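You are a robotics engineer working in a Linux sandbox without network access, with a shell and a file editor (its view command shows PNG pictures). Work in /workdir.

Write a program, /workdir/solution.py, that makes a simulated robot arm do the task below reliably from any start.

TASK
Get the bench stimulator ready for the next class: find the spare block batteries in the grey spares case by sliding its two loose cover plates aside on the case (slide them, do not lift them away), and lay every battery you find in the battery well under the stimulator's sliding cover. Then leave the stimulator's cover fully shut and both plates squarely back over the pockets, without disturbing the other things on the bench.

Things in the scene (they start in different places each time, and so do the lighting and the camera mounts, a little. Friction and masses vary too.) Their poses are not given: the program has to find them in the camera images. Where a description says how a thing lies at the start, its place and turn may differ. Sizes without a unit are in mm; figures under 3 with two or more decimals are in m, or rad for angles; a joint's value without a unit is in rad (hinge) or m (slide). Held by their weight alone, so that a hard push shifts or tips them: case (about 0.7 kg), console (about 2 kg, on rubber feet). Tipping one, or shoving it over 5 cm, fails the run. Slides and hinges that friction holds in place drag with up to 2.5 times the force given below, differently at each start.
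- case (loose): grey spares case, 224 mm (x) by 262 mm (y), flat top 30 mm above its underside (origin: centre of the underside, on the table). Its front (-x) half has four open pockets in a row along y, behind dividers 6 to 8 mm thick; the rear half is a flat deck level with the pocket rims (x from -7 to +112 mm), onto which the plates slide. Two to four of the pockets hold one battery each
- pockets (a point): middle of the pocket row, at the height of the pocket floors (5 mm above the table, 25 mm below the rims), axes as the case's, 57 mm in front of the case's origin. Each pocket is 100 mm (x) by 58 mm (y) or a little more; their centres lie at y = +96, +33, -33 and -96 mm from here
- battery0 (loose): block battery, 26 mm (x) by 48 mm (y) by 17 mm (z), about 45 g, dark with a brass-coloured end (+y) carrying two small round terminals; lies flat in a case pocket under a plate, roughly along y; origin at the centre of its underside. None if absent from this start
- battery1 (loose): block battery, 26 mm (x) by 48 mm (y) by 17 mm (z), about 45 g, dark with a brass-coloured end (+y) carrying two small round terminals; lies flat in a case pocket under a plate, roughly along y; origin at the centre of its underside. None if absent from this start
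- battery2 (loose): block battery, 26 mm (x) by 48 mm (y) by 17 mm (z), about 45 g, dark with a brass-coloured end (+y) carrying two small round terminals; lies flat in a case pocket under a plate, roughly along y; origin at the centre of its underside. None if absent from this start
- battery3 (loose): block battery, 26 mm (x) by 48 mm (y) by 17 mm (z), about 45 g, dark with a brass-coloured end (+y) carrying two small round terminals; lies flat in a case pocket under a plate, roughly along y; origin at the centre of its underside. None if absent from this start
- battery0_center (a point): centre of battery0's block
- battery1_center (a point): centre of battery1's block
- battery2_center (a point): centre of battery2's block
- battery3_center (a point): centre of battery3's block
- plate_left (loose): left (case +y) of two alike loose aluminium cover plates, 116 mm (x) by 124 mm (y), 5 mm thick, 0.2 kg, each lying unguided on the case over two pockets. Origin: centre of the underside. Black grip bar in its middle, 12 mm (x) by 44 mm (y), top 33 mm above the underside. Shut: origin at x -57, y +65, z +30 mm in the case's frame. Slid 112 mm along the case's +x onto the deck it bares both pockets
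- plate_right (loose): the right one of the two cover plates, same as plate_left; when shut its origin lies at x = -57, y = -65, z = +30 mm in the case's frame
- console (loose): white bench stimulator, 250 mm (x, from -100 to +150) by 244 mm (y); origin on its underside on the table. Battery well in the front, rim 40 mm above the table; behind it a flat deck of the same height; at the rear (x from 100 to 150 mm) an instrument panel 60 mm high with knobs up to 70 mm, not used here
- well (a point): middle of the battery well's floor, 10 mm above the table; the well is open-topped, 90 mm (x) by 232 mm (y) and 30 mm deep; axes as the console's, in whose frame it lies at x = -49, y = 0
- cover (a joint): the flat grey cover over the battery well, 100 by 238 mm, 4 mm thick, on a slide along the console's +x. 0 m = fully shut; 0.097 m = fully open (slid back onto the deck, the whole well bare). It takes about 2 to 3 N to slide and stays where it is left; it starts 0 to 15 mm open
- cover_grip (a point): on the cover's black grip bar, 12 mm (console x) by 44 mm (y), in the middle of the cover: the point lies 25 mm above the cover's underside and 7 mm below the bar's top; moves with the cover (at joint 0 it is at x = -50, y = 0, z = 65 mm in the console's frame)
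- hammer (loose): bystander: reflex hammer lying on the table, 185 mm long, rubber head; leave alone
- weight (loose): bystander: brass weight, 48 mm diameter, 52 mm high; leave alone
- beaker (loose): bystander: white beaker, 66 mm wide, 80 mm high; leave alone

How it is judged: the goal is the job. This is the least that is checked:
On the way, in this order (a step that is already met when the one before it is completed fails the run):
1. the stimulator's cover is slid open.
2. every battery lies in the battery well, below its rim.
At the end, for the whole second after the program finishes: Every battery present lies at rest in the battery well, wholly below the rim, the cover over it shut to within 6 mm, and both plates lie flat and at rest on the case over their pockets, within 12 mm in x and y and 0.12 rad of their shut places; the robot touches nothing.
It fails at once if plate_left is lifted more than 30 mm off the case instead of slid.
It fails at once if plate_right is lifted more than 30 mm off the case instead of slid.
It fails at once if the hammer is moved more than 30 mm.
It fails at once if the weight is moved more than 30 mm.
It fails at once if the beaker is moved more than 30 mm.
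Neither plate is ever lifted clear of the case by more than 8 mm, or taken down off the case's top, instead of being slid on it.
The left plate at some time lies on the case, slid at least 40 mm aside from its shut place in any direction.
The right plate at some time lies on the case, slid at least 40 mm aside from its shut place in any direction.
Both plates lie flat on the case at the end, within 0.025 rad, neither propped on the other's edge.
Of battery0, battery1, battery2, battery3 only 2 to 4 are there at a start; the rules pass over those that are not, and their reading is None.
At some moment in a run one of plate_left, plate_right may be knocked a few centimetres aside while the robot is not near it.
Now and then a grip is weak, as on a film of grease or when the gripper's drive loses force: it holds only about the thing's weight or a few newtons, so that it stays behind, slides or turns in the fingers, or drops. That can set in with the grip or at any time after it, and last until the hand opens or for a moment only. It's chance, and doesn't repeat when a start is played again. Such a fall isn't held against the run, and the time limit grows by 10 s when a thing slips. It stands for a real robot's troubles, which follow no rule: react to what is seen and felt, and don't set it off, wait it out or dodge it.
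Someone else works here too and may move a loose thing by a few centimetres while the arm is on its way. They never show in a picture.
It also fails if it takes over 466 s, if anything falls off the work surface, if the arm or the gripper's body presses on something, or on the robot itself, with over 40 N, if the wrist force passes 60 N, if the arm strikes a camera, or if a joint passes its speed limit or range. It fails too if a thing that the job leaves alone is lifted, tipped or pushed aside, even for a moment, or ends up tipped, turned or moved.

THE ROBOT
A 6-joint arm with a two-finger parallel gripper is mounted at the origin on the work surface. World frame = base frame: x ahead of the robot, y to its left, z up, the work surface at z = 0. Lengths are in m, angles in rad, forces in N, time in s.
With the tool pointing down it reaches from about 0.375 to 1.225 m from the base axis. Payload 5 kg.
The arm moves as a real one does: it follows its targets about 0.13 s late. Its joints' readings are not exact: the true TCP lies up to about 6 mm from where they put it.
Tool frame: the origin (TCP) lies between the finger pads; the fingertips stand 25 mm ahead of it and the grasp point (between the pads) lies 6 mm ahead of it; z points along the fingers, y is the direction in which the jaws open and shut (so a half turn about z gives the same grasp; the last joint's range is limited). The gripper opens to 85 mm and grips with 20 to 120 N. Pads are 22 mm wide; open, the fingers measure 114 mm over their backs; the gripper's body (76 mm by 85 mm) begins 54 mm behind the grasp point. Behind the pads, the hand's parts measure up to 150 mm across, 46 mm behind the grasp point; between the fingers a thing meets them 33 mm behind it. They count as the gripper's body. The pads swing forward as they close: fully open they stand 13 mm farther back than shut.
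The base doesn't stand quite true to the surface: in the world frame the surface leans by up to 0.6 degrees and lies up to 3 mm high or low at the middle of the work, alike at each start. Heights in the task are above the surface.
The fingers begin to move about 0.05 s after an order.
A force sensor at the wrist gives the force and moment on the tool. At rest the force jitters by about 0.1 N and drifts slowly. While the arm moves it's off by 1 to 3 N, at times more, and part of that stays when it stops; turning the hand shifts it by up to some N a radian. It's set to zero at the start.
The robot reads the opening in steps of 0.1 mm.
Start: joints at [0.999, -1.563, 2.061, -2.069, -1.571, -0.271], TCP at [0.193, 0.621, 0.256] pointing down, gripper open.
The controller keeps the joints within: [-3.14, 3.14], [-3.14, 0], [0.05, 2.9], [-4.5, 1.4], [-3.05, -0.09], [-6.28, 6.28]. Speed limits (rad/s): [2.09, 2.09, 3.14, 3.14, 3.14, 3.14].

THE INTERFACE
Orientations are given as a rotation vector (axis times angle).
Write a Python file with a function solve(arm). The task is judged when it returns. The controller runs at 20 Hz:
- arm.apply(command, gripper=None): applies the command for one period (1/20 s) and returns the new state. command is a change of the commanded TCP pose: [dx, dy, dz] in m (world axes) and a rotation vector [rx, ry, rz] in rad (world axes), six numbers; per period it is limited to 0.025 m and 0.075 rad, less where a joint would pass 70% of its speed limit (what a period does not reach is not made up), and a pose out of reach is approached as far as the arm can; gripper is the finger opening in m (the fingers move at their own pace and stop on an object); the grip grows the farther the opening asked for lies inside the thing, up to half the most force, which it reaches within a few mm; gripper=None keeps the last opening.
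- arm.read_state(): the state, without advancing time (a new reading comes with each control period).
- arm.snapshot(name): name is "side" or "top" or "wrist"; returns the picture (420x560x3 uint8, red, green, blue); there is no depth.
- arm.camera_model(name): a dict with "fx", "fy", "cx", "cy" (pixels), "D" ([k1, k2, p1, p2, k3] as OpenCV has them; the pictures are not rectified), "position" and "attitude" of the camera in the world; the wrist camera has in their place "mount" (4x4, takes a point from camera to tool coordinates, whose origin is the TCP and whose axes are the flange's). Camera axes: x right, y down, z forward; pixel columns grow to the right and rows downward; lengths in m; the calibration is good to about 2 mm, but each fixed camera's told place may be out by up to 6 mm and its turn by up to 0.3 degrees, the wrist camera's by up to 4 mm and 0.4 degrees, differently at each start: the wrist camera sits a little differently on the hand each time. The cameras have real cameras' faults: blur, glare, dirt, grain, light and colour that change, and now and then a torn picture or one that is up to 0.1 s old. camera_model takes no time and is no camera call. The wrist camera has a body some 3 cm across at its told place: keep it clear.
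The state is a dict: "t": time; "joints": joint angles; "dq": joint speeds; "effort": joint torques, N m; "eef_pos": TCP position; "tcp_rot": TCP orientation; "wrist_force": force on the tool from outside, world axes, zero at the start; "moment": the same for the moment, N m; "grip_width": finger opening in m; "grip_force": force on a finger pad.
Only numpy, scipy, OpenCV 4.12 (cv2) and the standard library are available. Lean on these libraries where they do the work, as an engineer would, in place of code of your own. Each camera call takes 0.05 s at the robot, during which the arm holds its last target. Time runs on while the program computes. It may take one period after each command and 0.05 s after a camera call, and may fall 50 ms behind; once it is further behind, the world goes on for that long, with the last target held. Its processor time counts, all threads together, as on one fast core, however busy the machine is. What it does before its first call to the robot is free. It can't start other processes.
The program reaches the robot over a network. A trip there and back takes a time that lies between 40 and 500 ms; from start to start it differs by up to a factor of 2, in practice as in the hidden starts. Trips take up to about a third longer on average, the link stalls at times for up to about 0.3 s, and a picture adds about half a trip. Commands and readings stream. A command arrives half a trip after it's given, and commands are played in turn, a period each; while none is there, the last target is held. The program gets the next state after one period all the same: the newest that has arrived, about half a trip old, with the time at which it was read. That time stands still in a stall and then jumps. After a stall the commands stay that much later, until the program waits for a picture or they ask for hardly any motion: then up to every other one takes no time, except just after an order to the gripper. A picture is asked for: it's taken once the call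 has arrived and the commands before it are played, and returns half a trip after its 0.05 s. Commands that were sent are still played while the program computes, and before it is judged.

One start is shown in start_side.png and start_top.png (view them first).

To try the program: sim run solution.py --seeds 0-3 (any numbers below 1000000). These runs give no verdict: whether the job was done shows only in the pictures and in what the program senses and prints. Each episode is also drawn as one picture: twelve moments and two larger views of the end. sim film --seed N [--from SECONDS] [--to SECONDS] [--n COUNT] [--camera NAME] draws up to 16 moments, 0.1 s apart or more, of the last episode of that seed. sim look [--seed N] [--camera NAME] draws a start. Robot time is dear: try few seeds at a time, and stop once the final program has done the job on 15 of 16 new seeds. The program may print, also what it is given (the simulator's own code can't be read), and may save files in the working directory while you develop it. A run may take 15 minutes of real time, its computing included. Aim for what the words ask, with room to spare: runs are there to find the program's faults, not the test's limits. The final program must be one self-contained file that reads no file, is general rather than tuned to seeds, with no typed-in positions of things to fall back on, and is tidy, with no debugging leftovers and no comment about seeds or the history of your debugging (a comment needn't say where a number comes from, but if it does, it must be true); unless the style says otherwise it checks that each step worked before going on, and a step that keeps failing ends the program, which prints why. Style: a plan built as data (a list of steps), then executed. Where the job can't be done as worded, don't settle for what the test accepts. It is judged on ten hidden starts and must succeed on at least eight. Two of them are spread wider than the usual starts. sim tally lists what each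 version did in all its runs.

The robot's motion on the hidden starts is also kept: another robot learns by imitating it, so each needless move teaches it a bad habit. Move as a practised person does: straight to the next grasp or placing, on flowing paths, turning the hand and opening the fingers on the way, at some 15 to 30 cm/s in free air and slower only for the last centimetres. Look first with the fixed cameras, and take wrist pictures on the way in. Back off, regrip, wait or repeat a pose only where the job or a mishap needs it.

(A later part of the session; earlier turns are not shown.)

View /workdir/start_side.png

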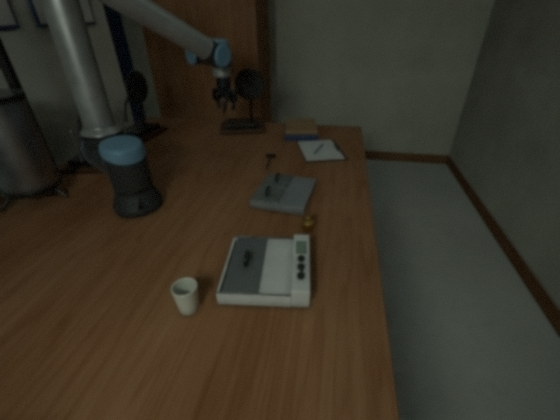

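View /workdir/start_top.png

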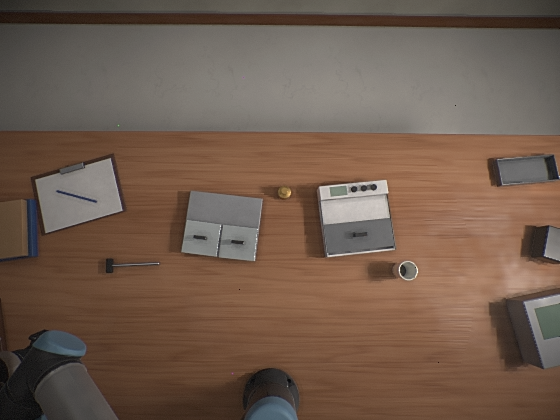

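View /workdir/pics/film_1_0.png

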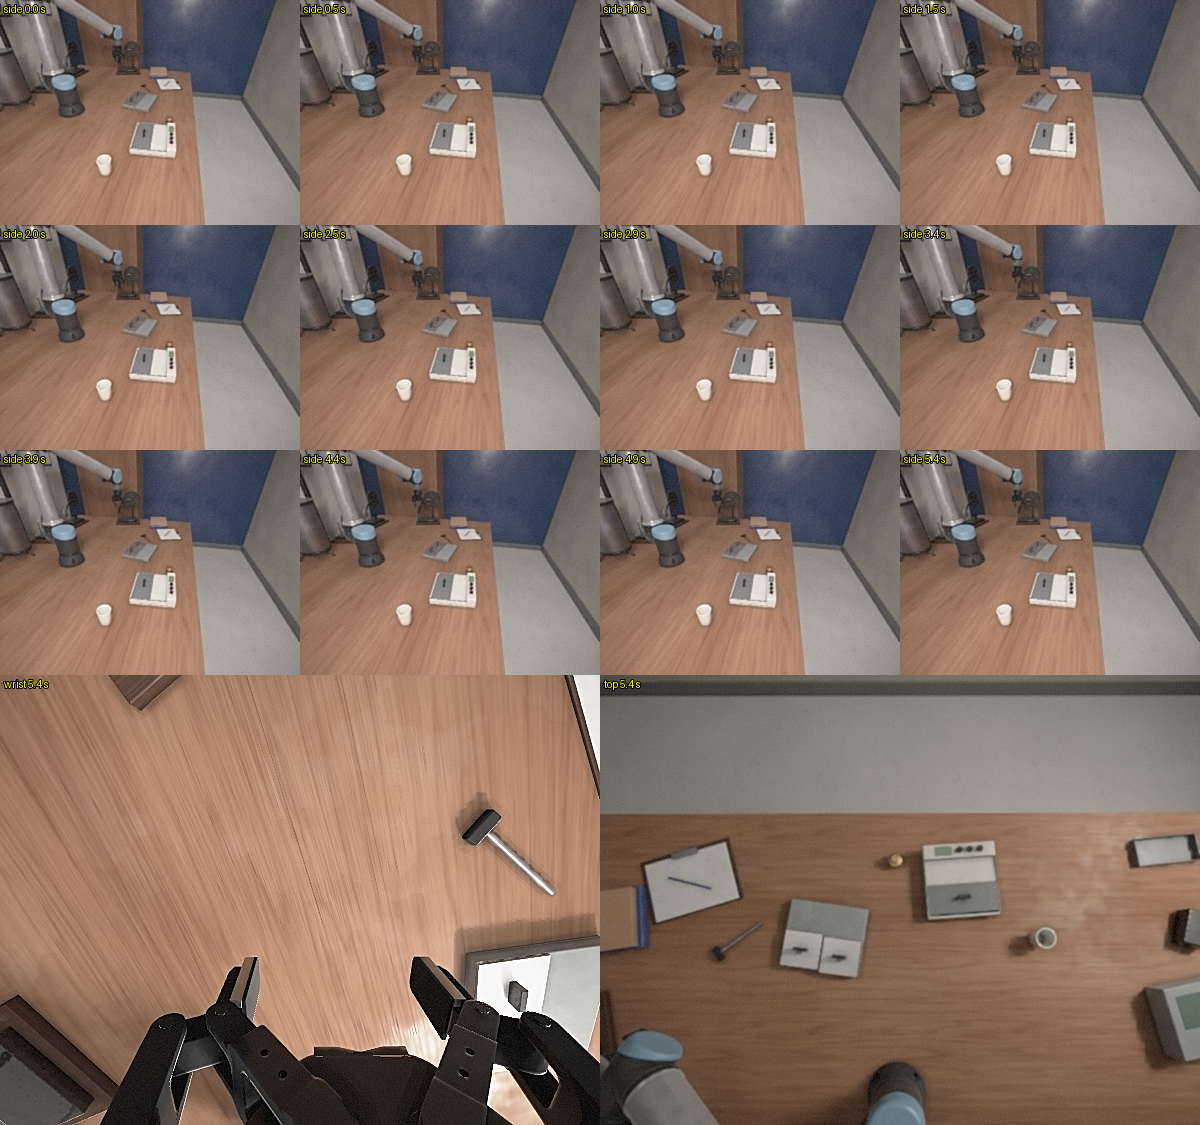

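```bash
cd /workdir; mkdir -p data/top; time (for s in $(seq 0 29); do p=$(sim look --seed $s --camera top | sed 's/picture: //'); mv $p data/top/$s.png; done); python3 -c "
import cv2,numpy as np
ims=[cv2.imread(f'data/top/{s}.png')[100:340,60:500] for s in range(30)]
for k in range(2):
  cv2.imwrite(f'pics/m{k}.png',np.vstack([np.hstack(ims[15*k+3*i:15*k+3*i+3]) for i in range(5)]))
"; sim tally
```

```text
version 1, dev/probe0.py: 1 runs, on seeds 0; peak wrist force 1 N, highest fall 0 mm, largest shift of a thing to be left alone 0 mm
The program as it stands hasn't run.

real	0m55.423s
user	0m0.984s
sys	0m0.282s
```

View /workdir/pics/m0.png

View /workdir/pics/m1.png

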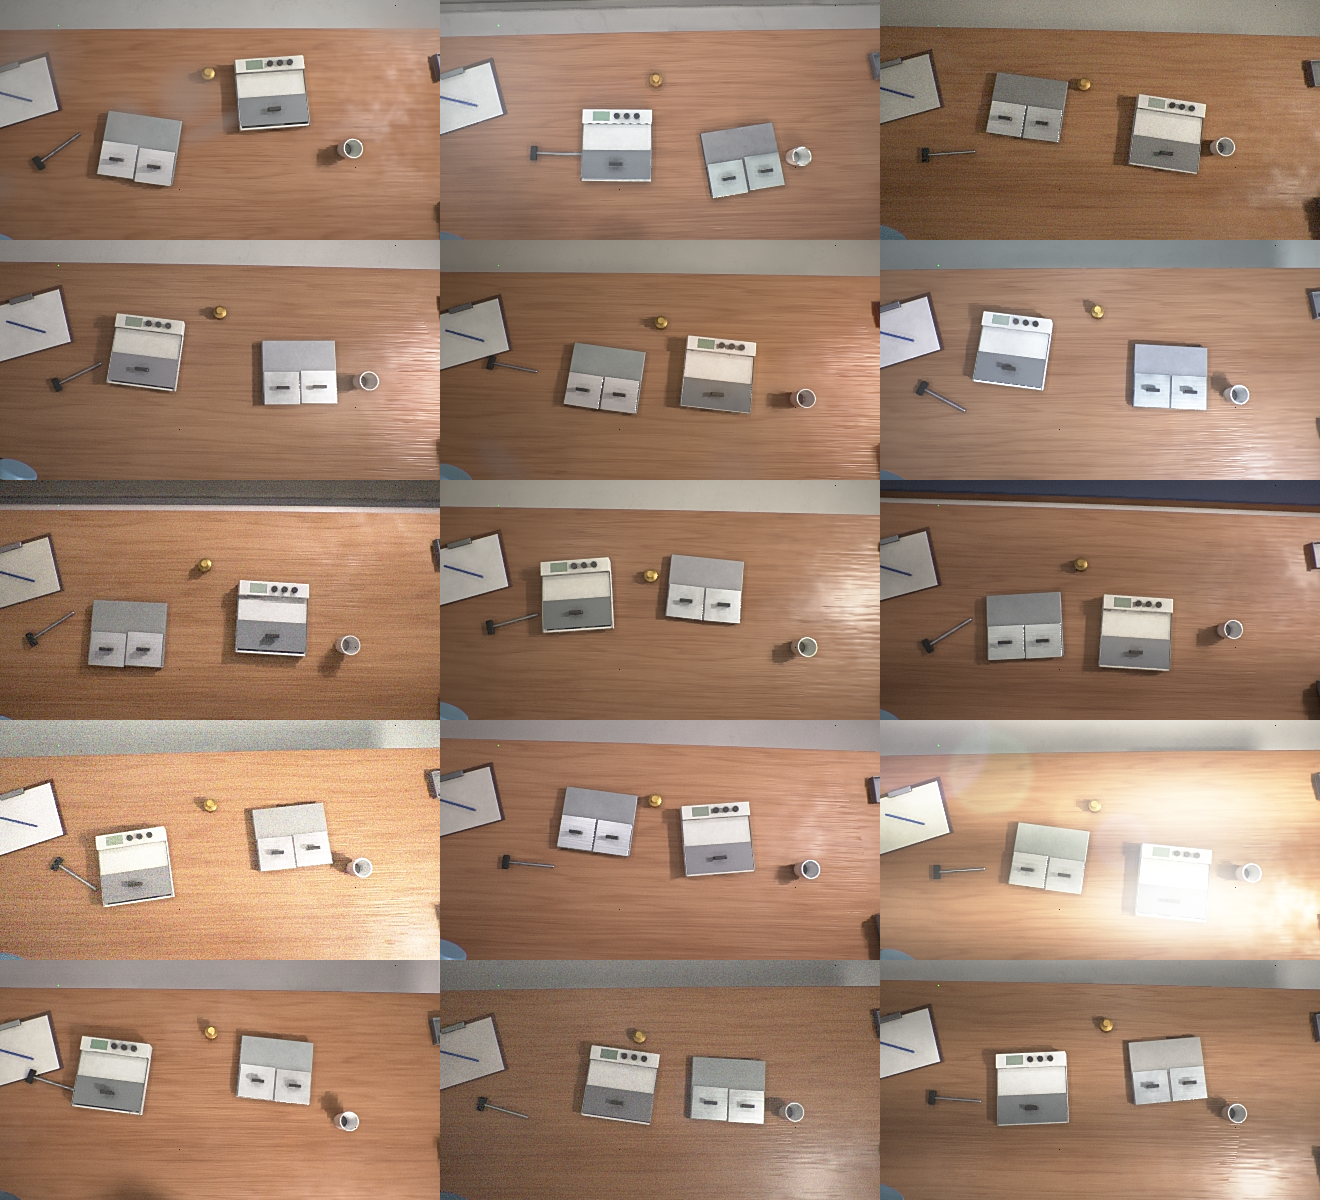

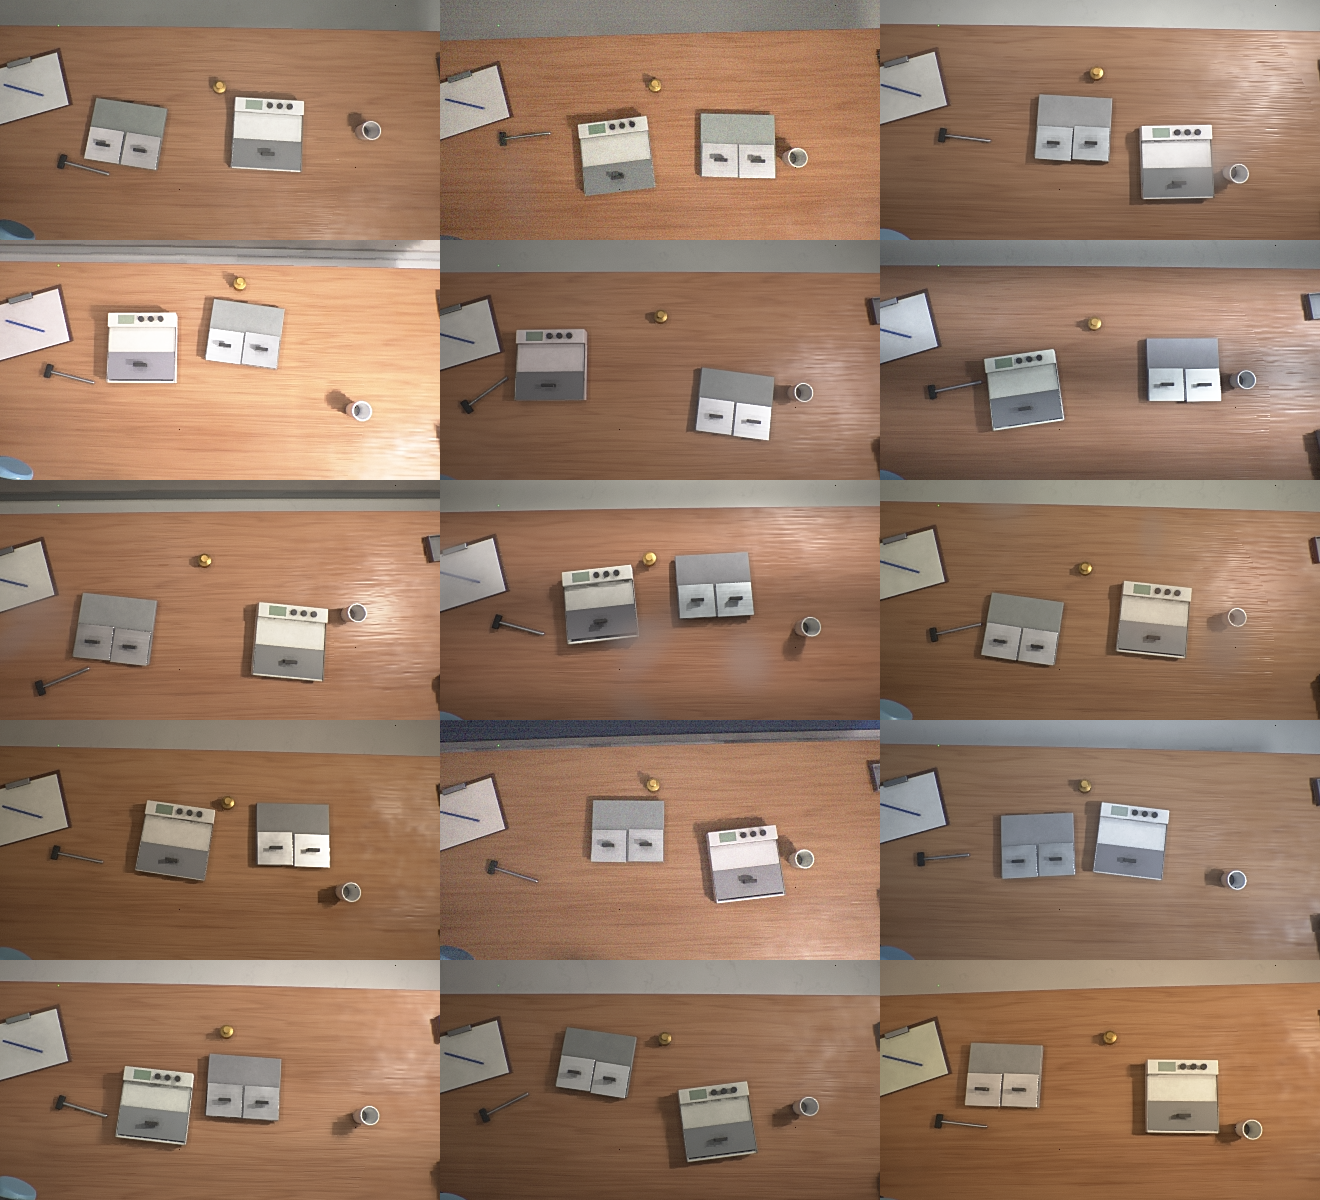

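```bash
cd /workdir; cat > dev/base.py <<'E'
import numpy as np, cv2
from scipy.spatial.transform import Rotation
DT=0.05
class View:
    def __init__(s,img,model,R,p):
        s.img=img; s.m=model; s.R=R; s.p=np.array(p,float)
    def project(s,P):
        c=(np.asarray(P)-s.p)@s.R
        z=np.maximum(c[...,2],1e-3); x=c[...,0]/z; y=c[...,1]/z
        k1,k2,p1,p2,k3=s.m['D']
        r=np.minimum(x*x+y*y,1.5); k=1+r*(k1+r*(k2+r*k3))
        x,y=x*k+2*p1*x*y+p2*(r+2*x*x),y*k+p1*(r+2*y*y)+2*p2*x*y
        return np.stack([s.m['fx']*x+s.m['cx'],s.m['fy']*y+s.m['cy']],-1)
    def rect(s,xs,ys,z):
        X,Y=np.meshgrid(xs,ys,indexing='ij')
        uv=s.project(np.stack([X,Y,np.full_like(X,z)],-1)).astype(np.float32)
        return cv2.remap(s.img,uv[...,0],uv[...,1],cv2.INTER_LINEAR,borderMode=cv2.BORDER_REPLICATE)
def fixed(img,m): return View(img,m,Rotation.from_rotvec(m['attitude']).as_matrix(),m['position'])
def wrist(img,m,st):
    R=Rotation.from_rotvec(st['tcp_rot']).as_matrix(); M=m['mount']
    return View(img,m,R@M[:3,:3],st['eef_pos']+R@M[:3,3])
LOOK={'case':[(-112,112,-131,131,.5),(-115,1,3,127,.7),(-115,1,-127,-3,.7),(-63,-51,43,87,.1),(-63,-51,-87,-43,.1)],
 'console':[(-100,150,-122,122,.9),(-93,7,-119,119,.45),(-49,-37,-22,22,.1),(113,137,-85,8,.4),(110,140,25,85,.55)]}
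def coarse(v):
    res=.005; xs=np.arange(.25,1.15,res); ys=np.arange(-.75,.75,res)
    im=cv2.GaussianBlur(v.rect(xs,ys,.04).astype(np.float32),(0,0),.7)+8
    lum=np.log(im.mean(2)); warm=np.log(im[...,0]/im[...,2])
    bp=lambda a:a-cv2.GaussianBlur(a,(0,0),5)
    lum,warm=bp(lum),bp(warm)
    out={}
    for n,parts in LOOK.items():
        best=(-9,)
        for yaw in np.arange(-.7,.71,.05):
            g=(np.arange(81)-40)*res*1000; X,Y=np.meshgrid(g,g,indexing='ij')
            x=X*np.cos(yaw)+Y*np.sin(yaw); y=-X*np.sin(yaw)+Y*np.cos(yaw)
            L=np.full(X.shape,.45,np.float32); W=np.ones_like(L)
            for x0,x1,y0,y1,s in parts:
                k=(x>x0)&(x<x1)&(y>y0)&(y<y1); L[k]=s; W[k]=0
            sc=cv2.matchTemplate(lum,bp(cv2.GaussianBlur(np.log(L+.1),(0,0),.8)),cv2.TM_CCORR_NORMED)+cv2.matchTemplate(warm,bp(cv2.GaussianBlur(W,(0,0),.8)),cv2.TM_CCORR_NORMED)
            i,j=np.unravel_index(sc.argmax(),sc.shape)
            if sc[i,j]>best[0]: best=(sc[i,j],xs[i+40],ys[j+40],yaw)
        out[n]=best
    return out
E
cat > dev/t_coarse.py <<'E'
import sys,pickle,glob,time; sys.path.insert(0,'dev')
from base import *
ms,_,_=pickle.load(open(glob.glob('data/p0*')[0],'rb'))
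for s in range(30):
    v=fixed(cv2.imread(f'data/top/{s}.png')[...,::-1].copy(),ms['top']); t=time.process_time()
    o=coarse(v); print(s,{k:np.round(x,3).tolist() for k,x in o.items()},round(time.process_time()-t,2))
E
python3 dev/t_coarse.py
```

```text
0 {'case': [1.583, 0.505, 0.24, -0.2], 'console': [1.435, 0.675, -0.22, 0.05]} 0.1
1 {'case': [1.53, 0.46, -0.32, 0.15], 'console': [1.612, 0.49, 0.115, 0.0]} 0.09
2 {'case': [1.545, 0.65, 0.22, -0.15], 'console': [1.506, 0.525, -0.265, -0.15]} 0.09
3 {'case': [1.546, 0.555, -0.31, 0.0], 'console': [1.539, 0.605, 0.225, -0.1]} 0.09
4 {'case': [1.549, 0.54, 0.155, -0.15], 'console': [1.566, 0.525, -0.235, -0.15]} 0.09
5 {'case': [1.39, 0.545, -0.28, -0.05], 'console': [1.511, 0.61, 0.27, -0.1]} 0.09
6 {'case': [1.551, 0.485, 0.285, -0.05], 'console': [1.459, 0.51, -0.215, -0.05]} 0.09
7 {'case': [1.615, 0.64, -0.195, -0.1], 'console': [1.54, 0.595, 0.255, 0.05]} 0.09
8 {'case': [1.632, 0.51, 0.225, 0.05], 'console': [1.58, 0.46, -0.16, -0.05]} 0.09
9 {'case': [1.3, 0.615, -0.29, 0.1], 'console': [1.515, 0.485, 0.255, 0.15]} 0.09
10 {'case': [1.555, 0.67, 0.185, -0.15], 'console': [1.592, 0.58, -0.24, 0.05]} 0.09
11 {'case': [1.5, 0.54, 0.14, -0.15], 'console': [0.846, 0.495, 0.145, -0.15]} 0.08
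12 {'case': [1.414, 0.64, -0.23, -0.1], 'console': [1.4, 0.595, 0.345, -0.1]} 0.09
13 {'case': [1.502, 0.565, -0.275, -0.1], 'console': [1.683, 0.56, 0.105, -0.15]} 0.09
14 {'case': [1.492, 0.635, -0.275, 0.1], 'console': [1.589, 0.545, 0.2, 0.05]} 0.09
15 {'case': [1.484, 0.56, 0.29, -0.15], 'console': [1.566, 0.525, -0.2, -0.05]} 0.08
16 {'case': [1.411, 0.51, -0.305, -0.05], 'console': [1.536, 0.45, 0.11, 0.15]} 0.08
17 {'case': [1.551, 0.575, 0.055, -0.05], 'console': [0.758, 0.535, 0.06, -0.05]} 0.09
18 {'case': [1.458, 0.695, -0.125, -0.15], 'console': [1.49, 0.62, 0.235, 0.0]} 0.08
19 {'case': [1.541, 0.45, -0.295, -0.15], 'console': [1.393, 0.56, 0.345, 0.0]} 0.08
20 {'case': [1.501, 0.565, -0.325, 0.0], 'console': [1.668, 0.475, 0.225, 0.15]} 0.09
21 {'case': [1.486, 0.505, 0.33, -0.15], 'console': [0.592, 0.46, 0.325, -0.1]} 0.08
22 {'case': [1.578, 0.65, -0.225, 0.05], 'console': [1.395, 0.565, 0.17, 0.1]} 0.09
23 {'case': [1.576, 0.505, 0.23, -0.15], 'console': [1.466, 0.505, -0.22, -0.1]} 0.08
24 {'case': [1.576, 0.62, -0.295, -0.05], 'console': [1.514, 0.575, 0.12, -0.15]} 0.09
25 {'case': [1.414, 0.635, 0.075, 0.0], 'console': [1.472, 0.49, -0.335, 0.1]} 0.1
26 {'case': [1.501, 0.585, 0.18, 0.05], 'console': [1.54, 0.57, -0.145, -0.1]} 0.09
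27 {'case': [1.335, 0.58, -0.12, -0.1], 'console': [1.427, 0.49, 0.19, -0.1]} 0.09
28 {'case': [1.573, 0.67, 0.185, -0.2], 'console': [0.788, 0.625, 0.195, -0.15]} 0.09
29 {'case': [1.494, 0.625, 0.3, -0.05], 'console': [1.42, 0.515, -0.32, -0.05]} 0.1
```

```bash
cd /workdir; sed -i 's/np.arange(.25,1.15,res)/np.arange(.1,1.15,res)/' dev/base.py; python3 dev/t_coarse.py | sed -n '12p;18p;22p;29p'
cat > dev/mv.py <<'E'
class Rob:
    def __init__(s,arm):
        s.arm=arm; s.st=arm.read_state(); s.p=s.st['eef_pos'].copy()
        R=Rotation.from_rotvec(s.st['tcp_rot']).as_matrix(); s.yaw=np.arctan2(R[1,1],R[0,1]); s.log=[]; s.pics=[]
        s.ms={n:arm.camera_model(n) for n in("side","top","wrist")}
    def step(s,p,yaw,g=None):
        s.st=s.arm.apply([*(p-s.p),0,0,yaw-s.yaw],g); s.p=np.array(p); s.yaw=yaw; s.log.append((s.p,yaw,g,s.st))
    def go(s,p,yaw=None,v=.2,g=None):
        p=np.array(p,float); p0,y0=s.p,s.yaw; yaw=y0 if yaw is None else yaw
        n=int(max(np.linalg.norm(p-p0)/v*1.5,.5)/DT)
        for i in range(1,n+1):
            u=i/n; u=u*u*(3-2*u); s.step(p0+(p-p0)*u,y0+(yaw-y0)*u,g)
    def hold(s,n,g=None):
        for i in range(n): s.step(s.p,s.yaw,g)
    def snap(s,n,tag=''):
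        im=s.arm.snapshot(n); s.st=s.arm.read_state(); s.pics.append((n,tag,im,s.st,s.p,s.yaw))
        return wrist(im,s.ms[n],s.st) if n=='wrist' else fixed(im,s.ms[n])
    def save(s,name):
        import pickle
        pickle.dump((s.ms,s.pics,s.log),open('/workdir/data/%s_%d.pkl'%(name,abs(s.ms['top']['position'][0])*1e7),'wb'))
        print('saved %s_%d'%(name,abs(s.ms['top']['position'][0])*1e7))
def at(o,x,y,z):
    c,sn=np.cos(o[2]),np.sin(o[2]); return np.array([o[0]+c*x-sn*y,o[1]+sn*x+c*y,z])
E
cat dev/base.py dev/mv.py > dev/probe1.py; cat >> dev/probe1.py <<'E'
def solve(arm):
    r=Rob(arm); v=r.snap('top'); r.snap('side'); r.snap('wrist','start'); o=coarse(v); print(o)
    con=o['console'][1:]; case=o['case'][1:]
    r.go(at(con,-.045,0,.2),con[2],g=.05); r.hold(6); r.snap('wrist','con200')
    r.go(at(con,-.045,0,.14),con[2]); r.hold(6); r.snap('wrist','con140')
    r.go(at(case,-.057,.065,.2),case[2]); r.hold(6); r.snap('wrist','case200')
    r.go(at(case,-.057,.065,.14),case[2]); r.hold(6); r.snap('wrist','caseL140')
    r.go(at(case,-.057,-.065,.14),case[2]); r.hold(6); r.snap('wrist','caseR140')
    r.hold(20,0.0); r.snap('wrist','shut'); r.snap('top','end')
    r.save('p1')
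E
sim run dev/probe1.py --seeds 0-1
```

```text
11 {'case': [1.5, 0.54, 0.14, -0.15], 'console': [1.258, 0.425, -0.285, -0.1]} 0.1
17 {'case': [1.551, 0.575, 0.055, -0.05], 'console': [1.4, 0.43, -0.3, 0.0]} 0.1
21 {'case': [1.486, 0.505, 0.33, -0.15], 'console': [1.542, 0.43, -0.275, -0.1]} 0.1
28 {'case': [1.573, 0.67, 0.185, -0.2], 'console': [1.571, 0.43, -0.235, 0.1]} 0.11
seed 0: ran (25.72 s, 0.1 s of it while the program computed)
  peaks (forces smoothed over 0.04 s; joint_speed as a share of its limit): {'wrist_N': 1.65, 'joint_speed': 0.21}
  printed:
    {'case': (np.float32(1.582923), np.float64(0.5050000000000003), np.float64(0.24000000000000088), np.float64(-0.1999999999999995)), 'console': (np.float32(1.4340698), np.float64(0.6750000000000005), np.float64(-0.21999999999999953), np.float64(0.05000000000000071))}
    saved p1_4371810
seed 1: ran (19.72 s, 0.09 s of it while the program computed)
  peaks (forces smoothed over 0.04 s; joint_speed as a share of its limit): {'wrist_N': 1.75, 'joint_speed': 0.23}
  printed:
    {'case': (np.float32(1.6174886), np.float64(0.4500000000000003), np.float64(-0.3049999999999996), np.float64(0.1500000000000008)), 'console': (np.float32(1.6383498), np.float64(0.4850000000000003), np.float64(0.13500000000000079), np.float64(-0.04999999999999938))}
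    saved p1_4196680
seed 0 drawn, picture: /workdir/pics/film_3_0.png
seed 1 drawn, picture: /workdir/pics/film_3_1.png
2 run
```

```bash
cd /workdir; cat > dev/show.py <<'E'
import sys,pickle,cv2,numpy as np
ms,pics,log=pickle.load(open(sys.argv[1],'rb'))[:3]
sel=[p for p in pics if p[0]=='wrist' and p[1]!='start']
ims=[]
for n,tag,im,st,p,yaw in sel:
    im=im[...,::-1].copy(); cv2.putText(im,tag,(5,15),0,.5,(0,255,255)); ims.append(im); print(tag,np.round((st['eef_pos']-p)*1000,2),st['grip_width'],st['wrist_force'].round(1))
while len(ims)%3: ims.append(ims[0]*0)
cv2.imwrite(sys.argv[2],np.vstack([np.hstack(ims[i:i+3]) for i in range(0,len(ims),3)]))
E
python3 dev/show.py data/p1_4371810.pkl pics/a.png;python3 dev/show.py data/p1_4196680.pkl pics/b.png
```

View /workdir/pics/a.png

View /workdir/pics/b.png

```text
con200 [-0.  0.  0.] 0.049968 [-0.8  0.2  0.1]
con140 [-0.    0.01 -0.  ] 0.049968 [-0.6  0.2  0. ]
case200 [0.   0.01 0.01] 0.049968 [-0.3 -0.1 -0. ]
caseL140 [-0.01  0.   -0.  ] 0.049968 [-0.2  0.   0.2]
caseR140 [0. 0. 0.] 0.049968 [-0.3  0.3 -0.1]
shut [0. 0. 0.] 0.0 [-0.4  0.4  0. ]
con200 [0. 0. 0.] 0.049968 [ 0.4  0.5 -0.1]
con140 [-0.01 -0.   -0.  ] 0.049968 [0.4 0.4 0.1]
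case200 [-0. -0. -0.] 0.049968 [ 0.7  0.5 -0. ]
caseL140 [ 0. -0. -0.] 0.049968 [0.5 0.7 0.2]
caseR140 [ 0.  0. -0.] 0.049968 [ 0.3  0.7 -0.1]
shut [-0. -0.  0.] 0.0 [ 0.3  0.6 -0.2]
```

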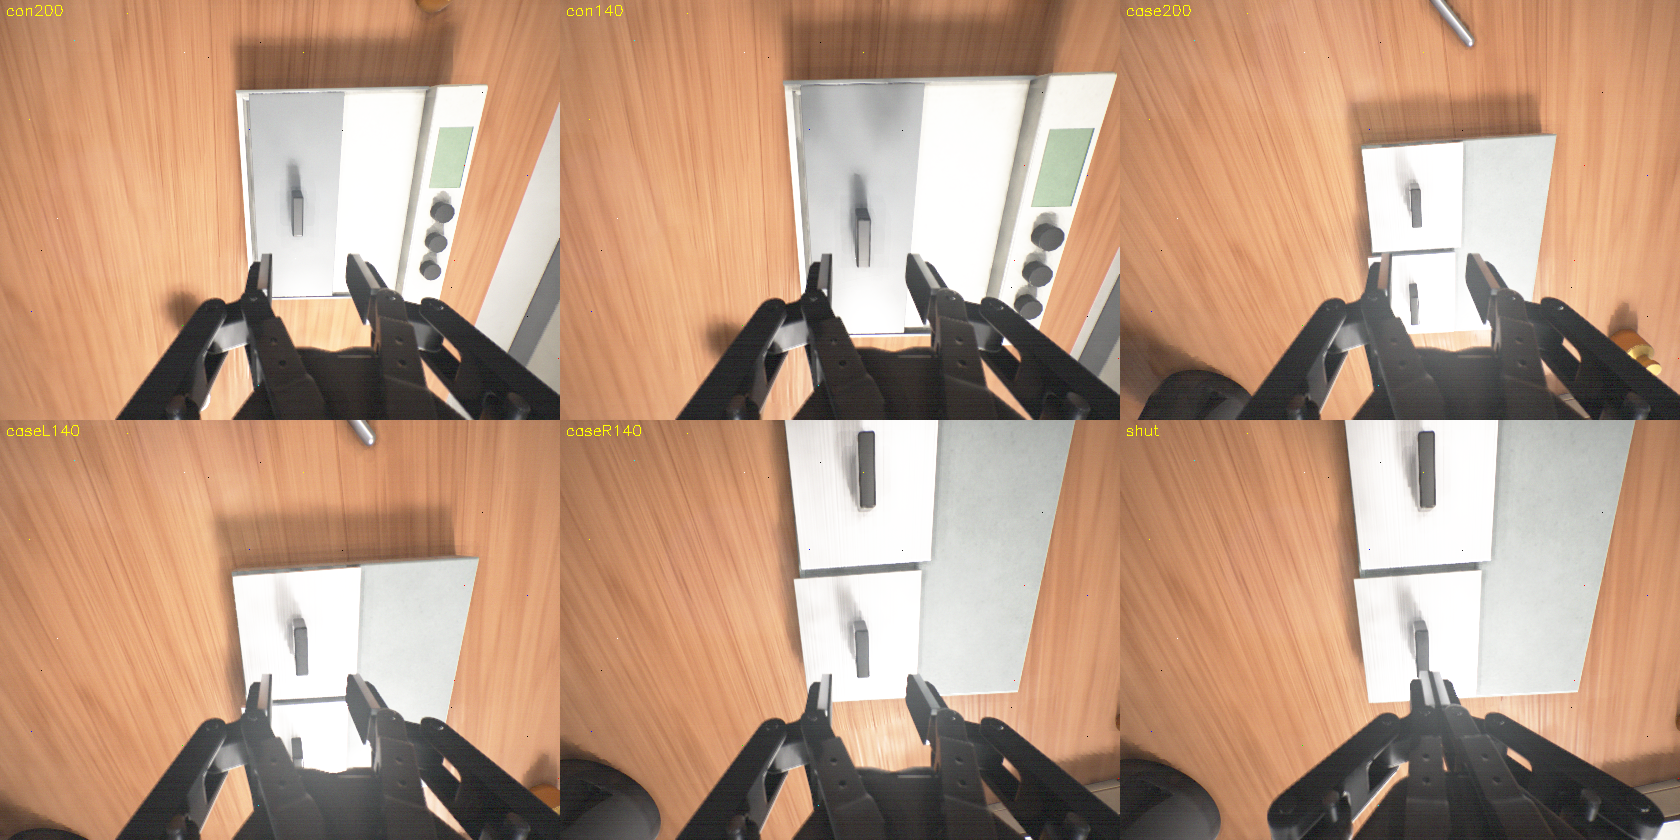

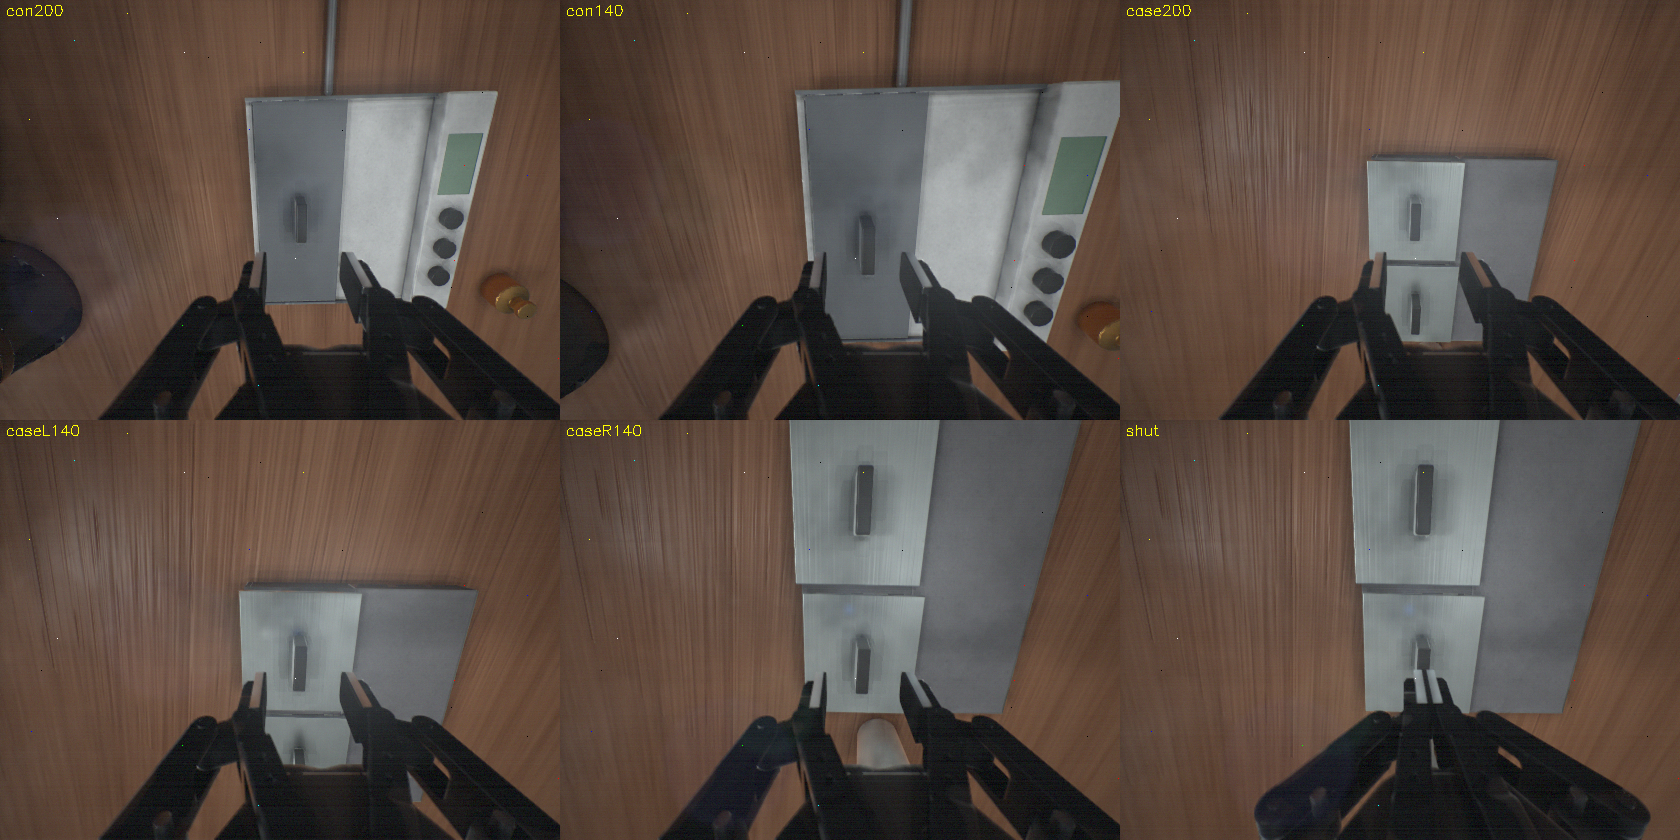

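```bash
cd /workdir; python3 -c "
import cv2,numpy as np
a=cv2.imread('pics/a.png');b=cv2.imread('pics/b.png')
f=lambda i:cv2.resize(i,None,fx=2.5,fy=2.5,interpolation=cv2.INTER_CUBIC)
b=cv2.convertScaleAbs(b,alpha=1.5)
cv2.imwrite('pics/c.png',np.vstack([np.hstack([f(a[60:360,760:1120]),f(b[60:360,760:1120])]),np.hstack([f(a[520:820,190:550]),f(b[520:820,190:550])])]))"
```

View /workdir/pics/c.png

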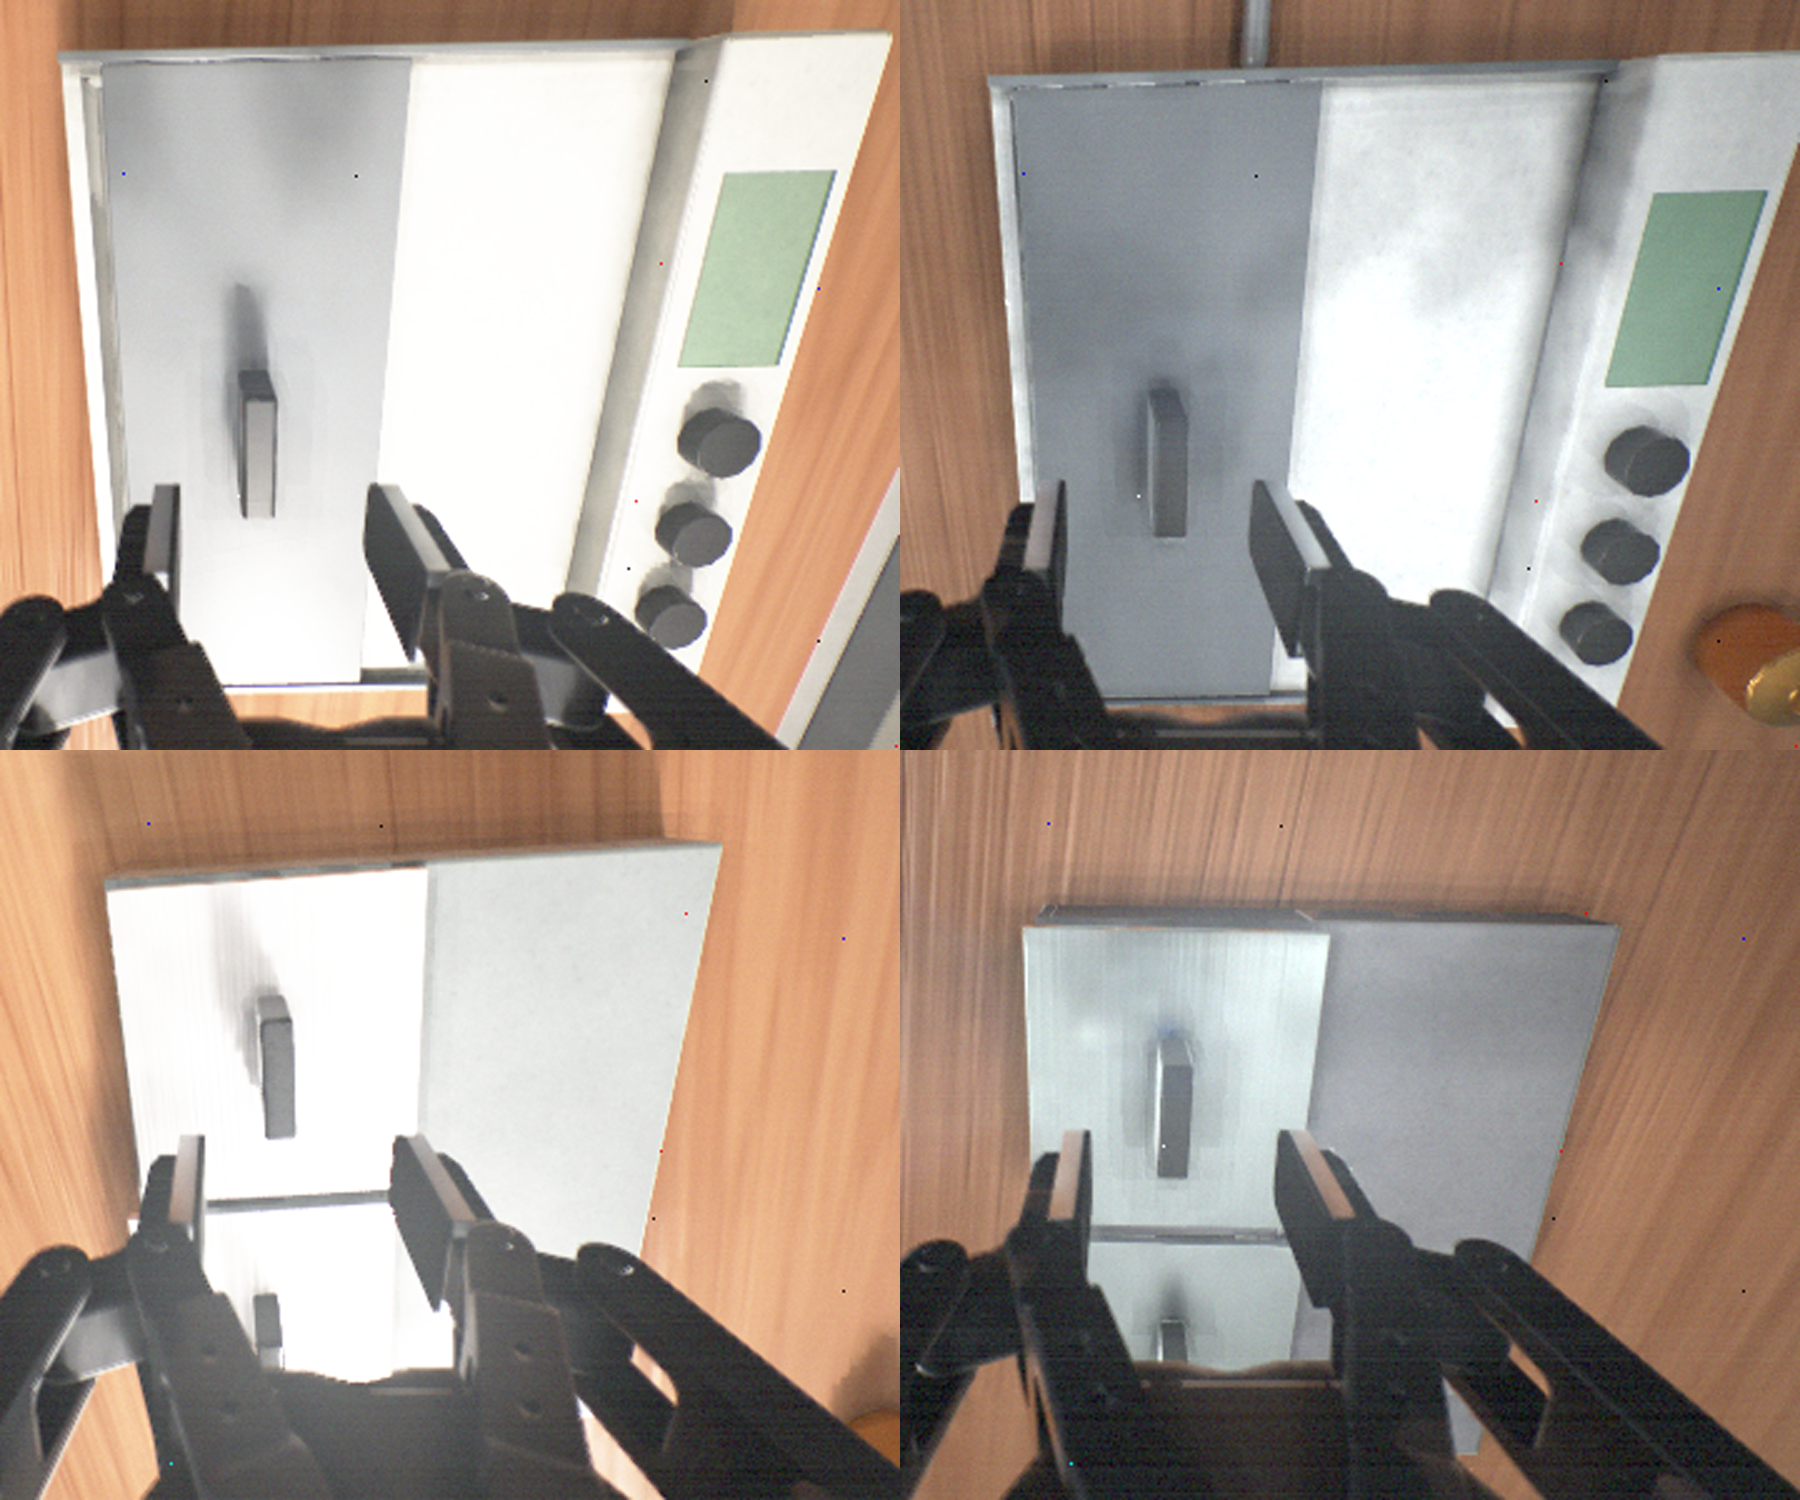

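```bash
cd /workdir; cat > dev/t1.py <<'E'
import sys,pickle,glob; sys.path.insert(0,'dev')
from base import *
np.set_printoptions(precision=4,suppress=True)
rows=[]
for f in ['data/p1_4371810.pkl','data/p1_4196680.pkl']:
    ms,pics,log=pickle.load(open(f,'rb')); M=ms['wrist']['mount']; print(ms['wrist'])
    row=[]
    for tag,tip in(('start',.012),('con200',.0215),('shut',.025)):
        n,_,im,st,p,y=[q for q in pics if q[1]==tag][0]
        v=View(im,ms['wrist'],M[:3,:3],M[:3,3]); w=st['grip_width']/2
        big=cv2.resize(cv2.convertScaleAbs(im[230:350,200:440,::-1],alpha=1.4),None,fx=3,fy=3,interpolation=cv2.INTER_CUBIC)
        for s in(-1,1):
            P=v.project([[.011,s*w,tip-.0375],[.011,s*w,tip],[-.011,s*w,tip],[-.011,s*w,tip-.0375]])
            cv2.polylines(big,[np.int32(((P-[200,230]+.5)*3-.5)*16)],True,(0,255,0),1,16,4)
        row.append(big)
    rows.append(np.vstack(row))
cv2.imwrite('pics/c.png',np.hstack(rows))
E
python3 dev/t1.py
```

View /workdir/pics/c.png

```text
{'fx': 234.42999999999998, 'fy': 251.22999999999996, 'cx': 279.60499999999996, 'cy': 207.855, 'D': array([0., 0., 0., 0., 0.]), 'mount': array([[-0.0001, -0.9456, -0.3253,  0.0857],
       [ 1.    , -0.0004,  0.001 , -0.0182],
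       [-0.001 , -0.3253,  0.9456, -0.1172],
       [ 0.    ,  0.    ,  0.    ,  1.    ]])}
{'fx': 234.42999999999998, 'fy': 251.22999999999996, 'cx': 279.60499999999996, 'cy': 207.855, 'D': array([0., 0., 0., 0., 0.]), 'mount': array([[-0.0001, -0.9456, -0.3253,  0.0857],
       [ 1.    , -0.0004,  0.001 , -0.0182],
       [-0.001 , -0.3253,  0.9456, -0.1172],
       [ 0.    ,  0.    ,  0.    ,  1.    ]])}
```

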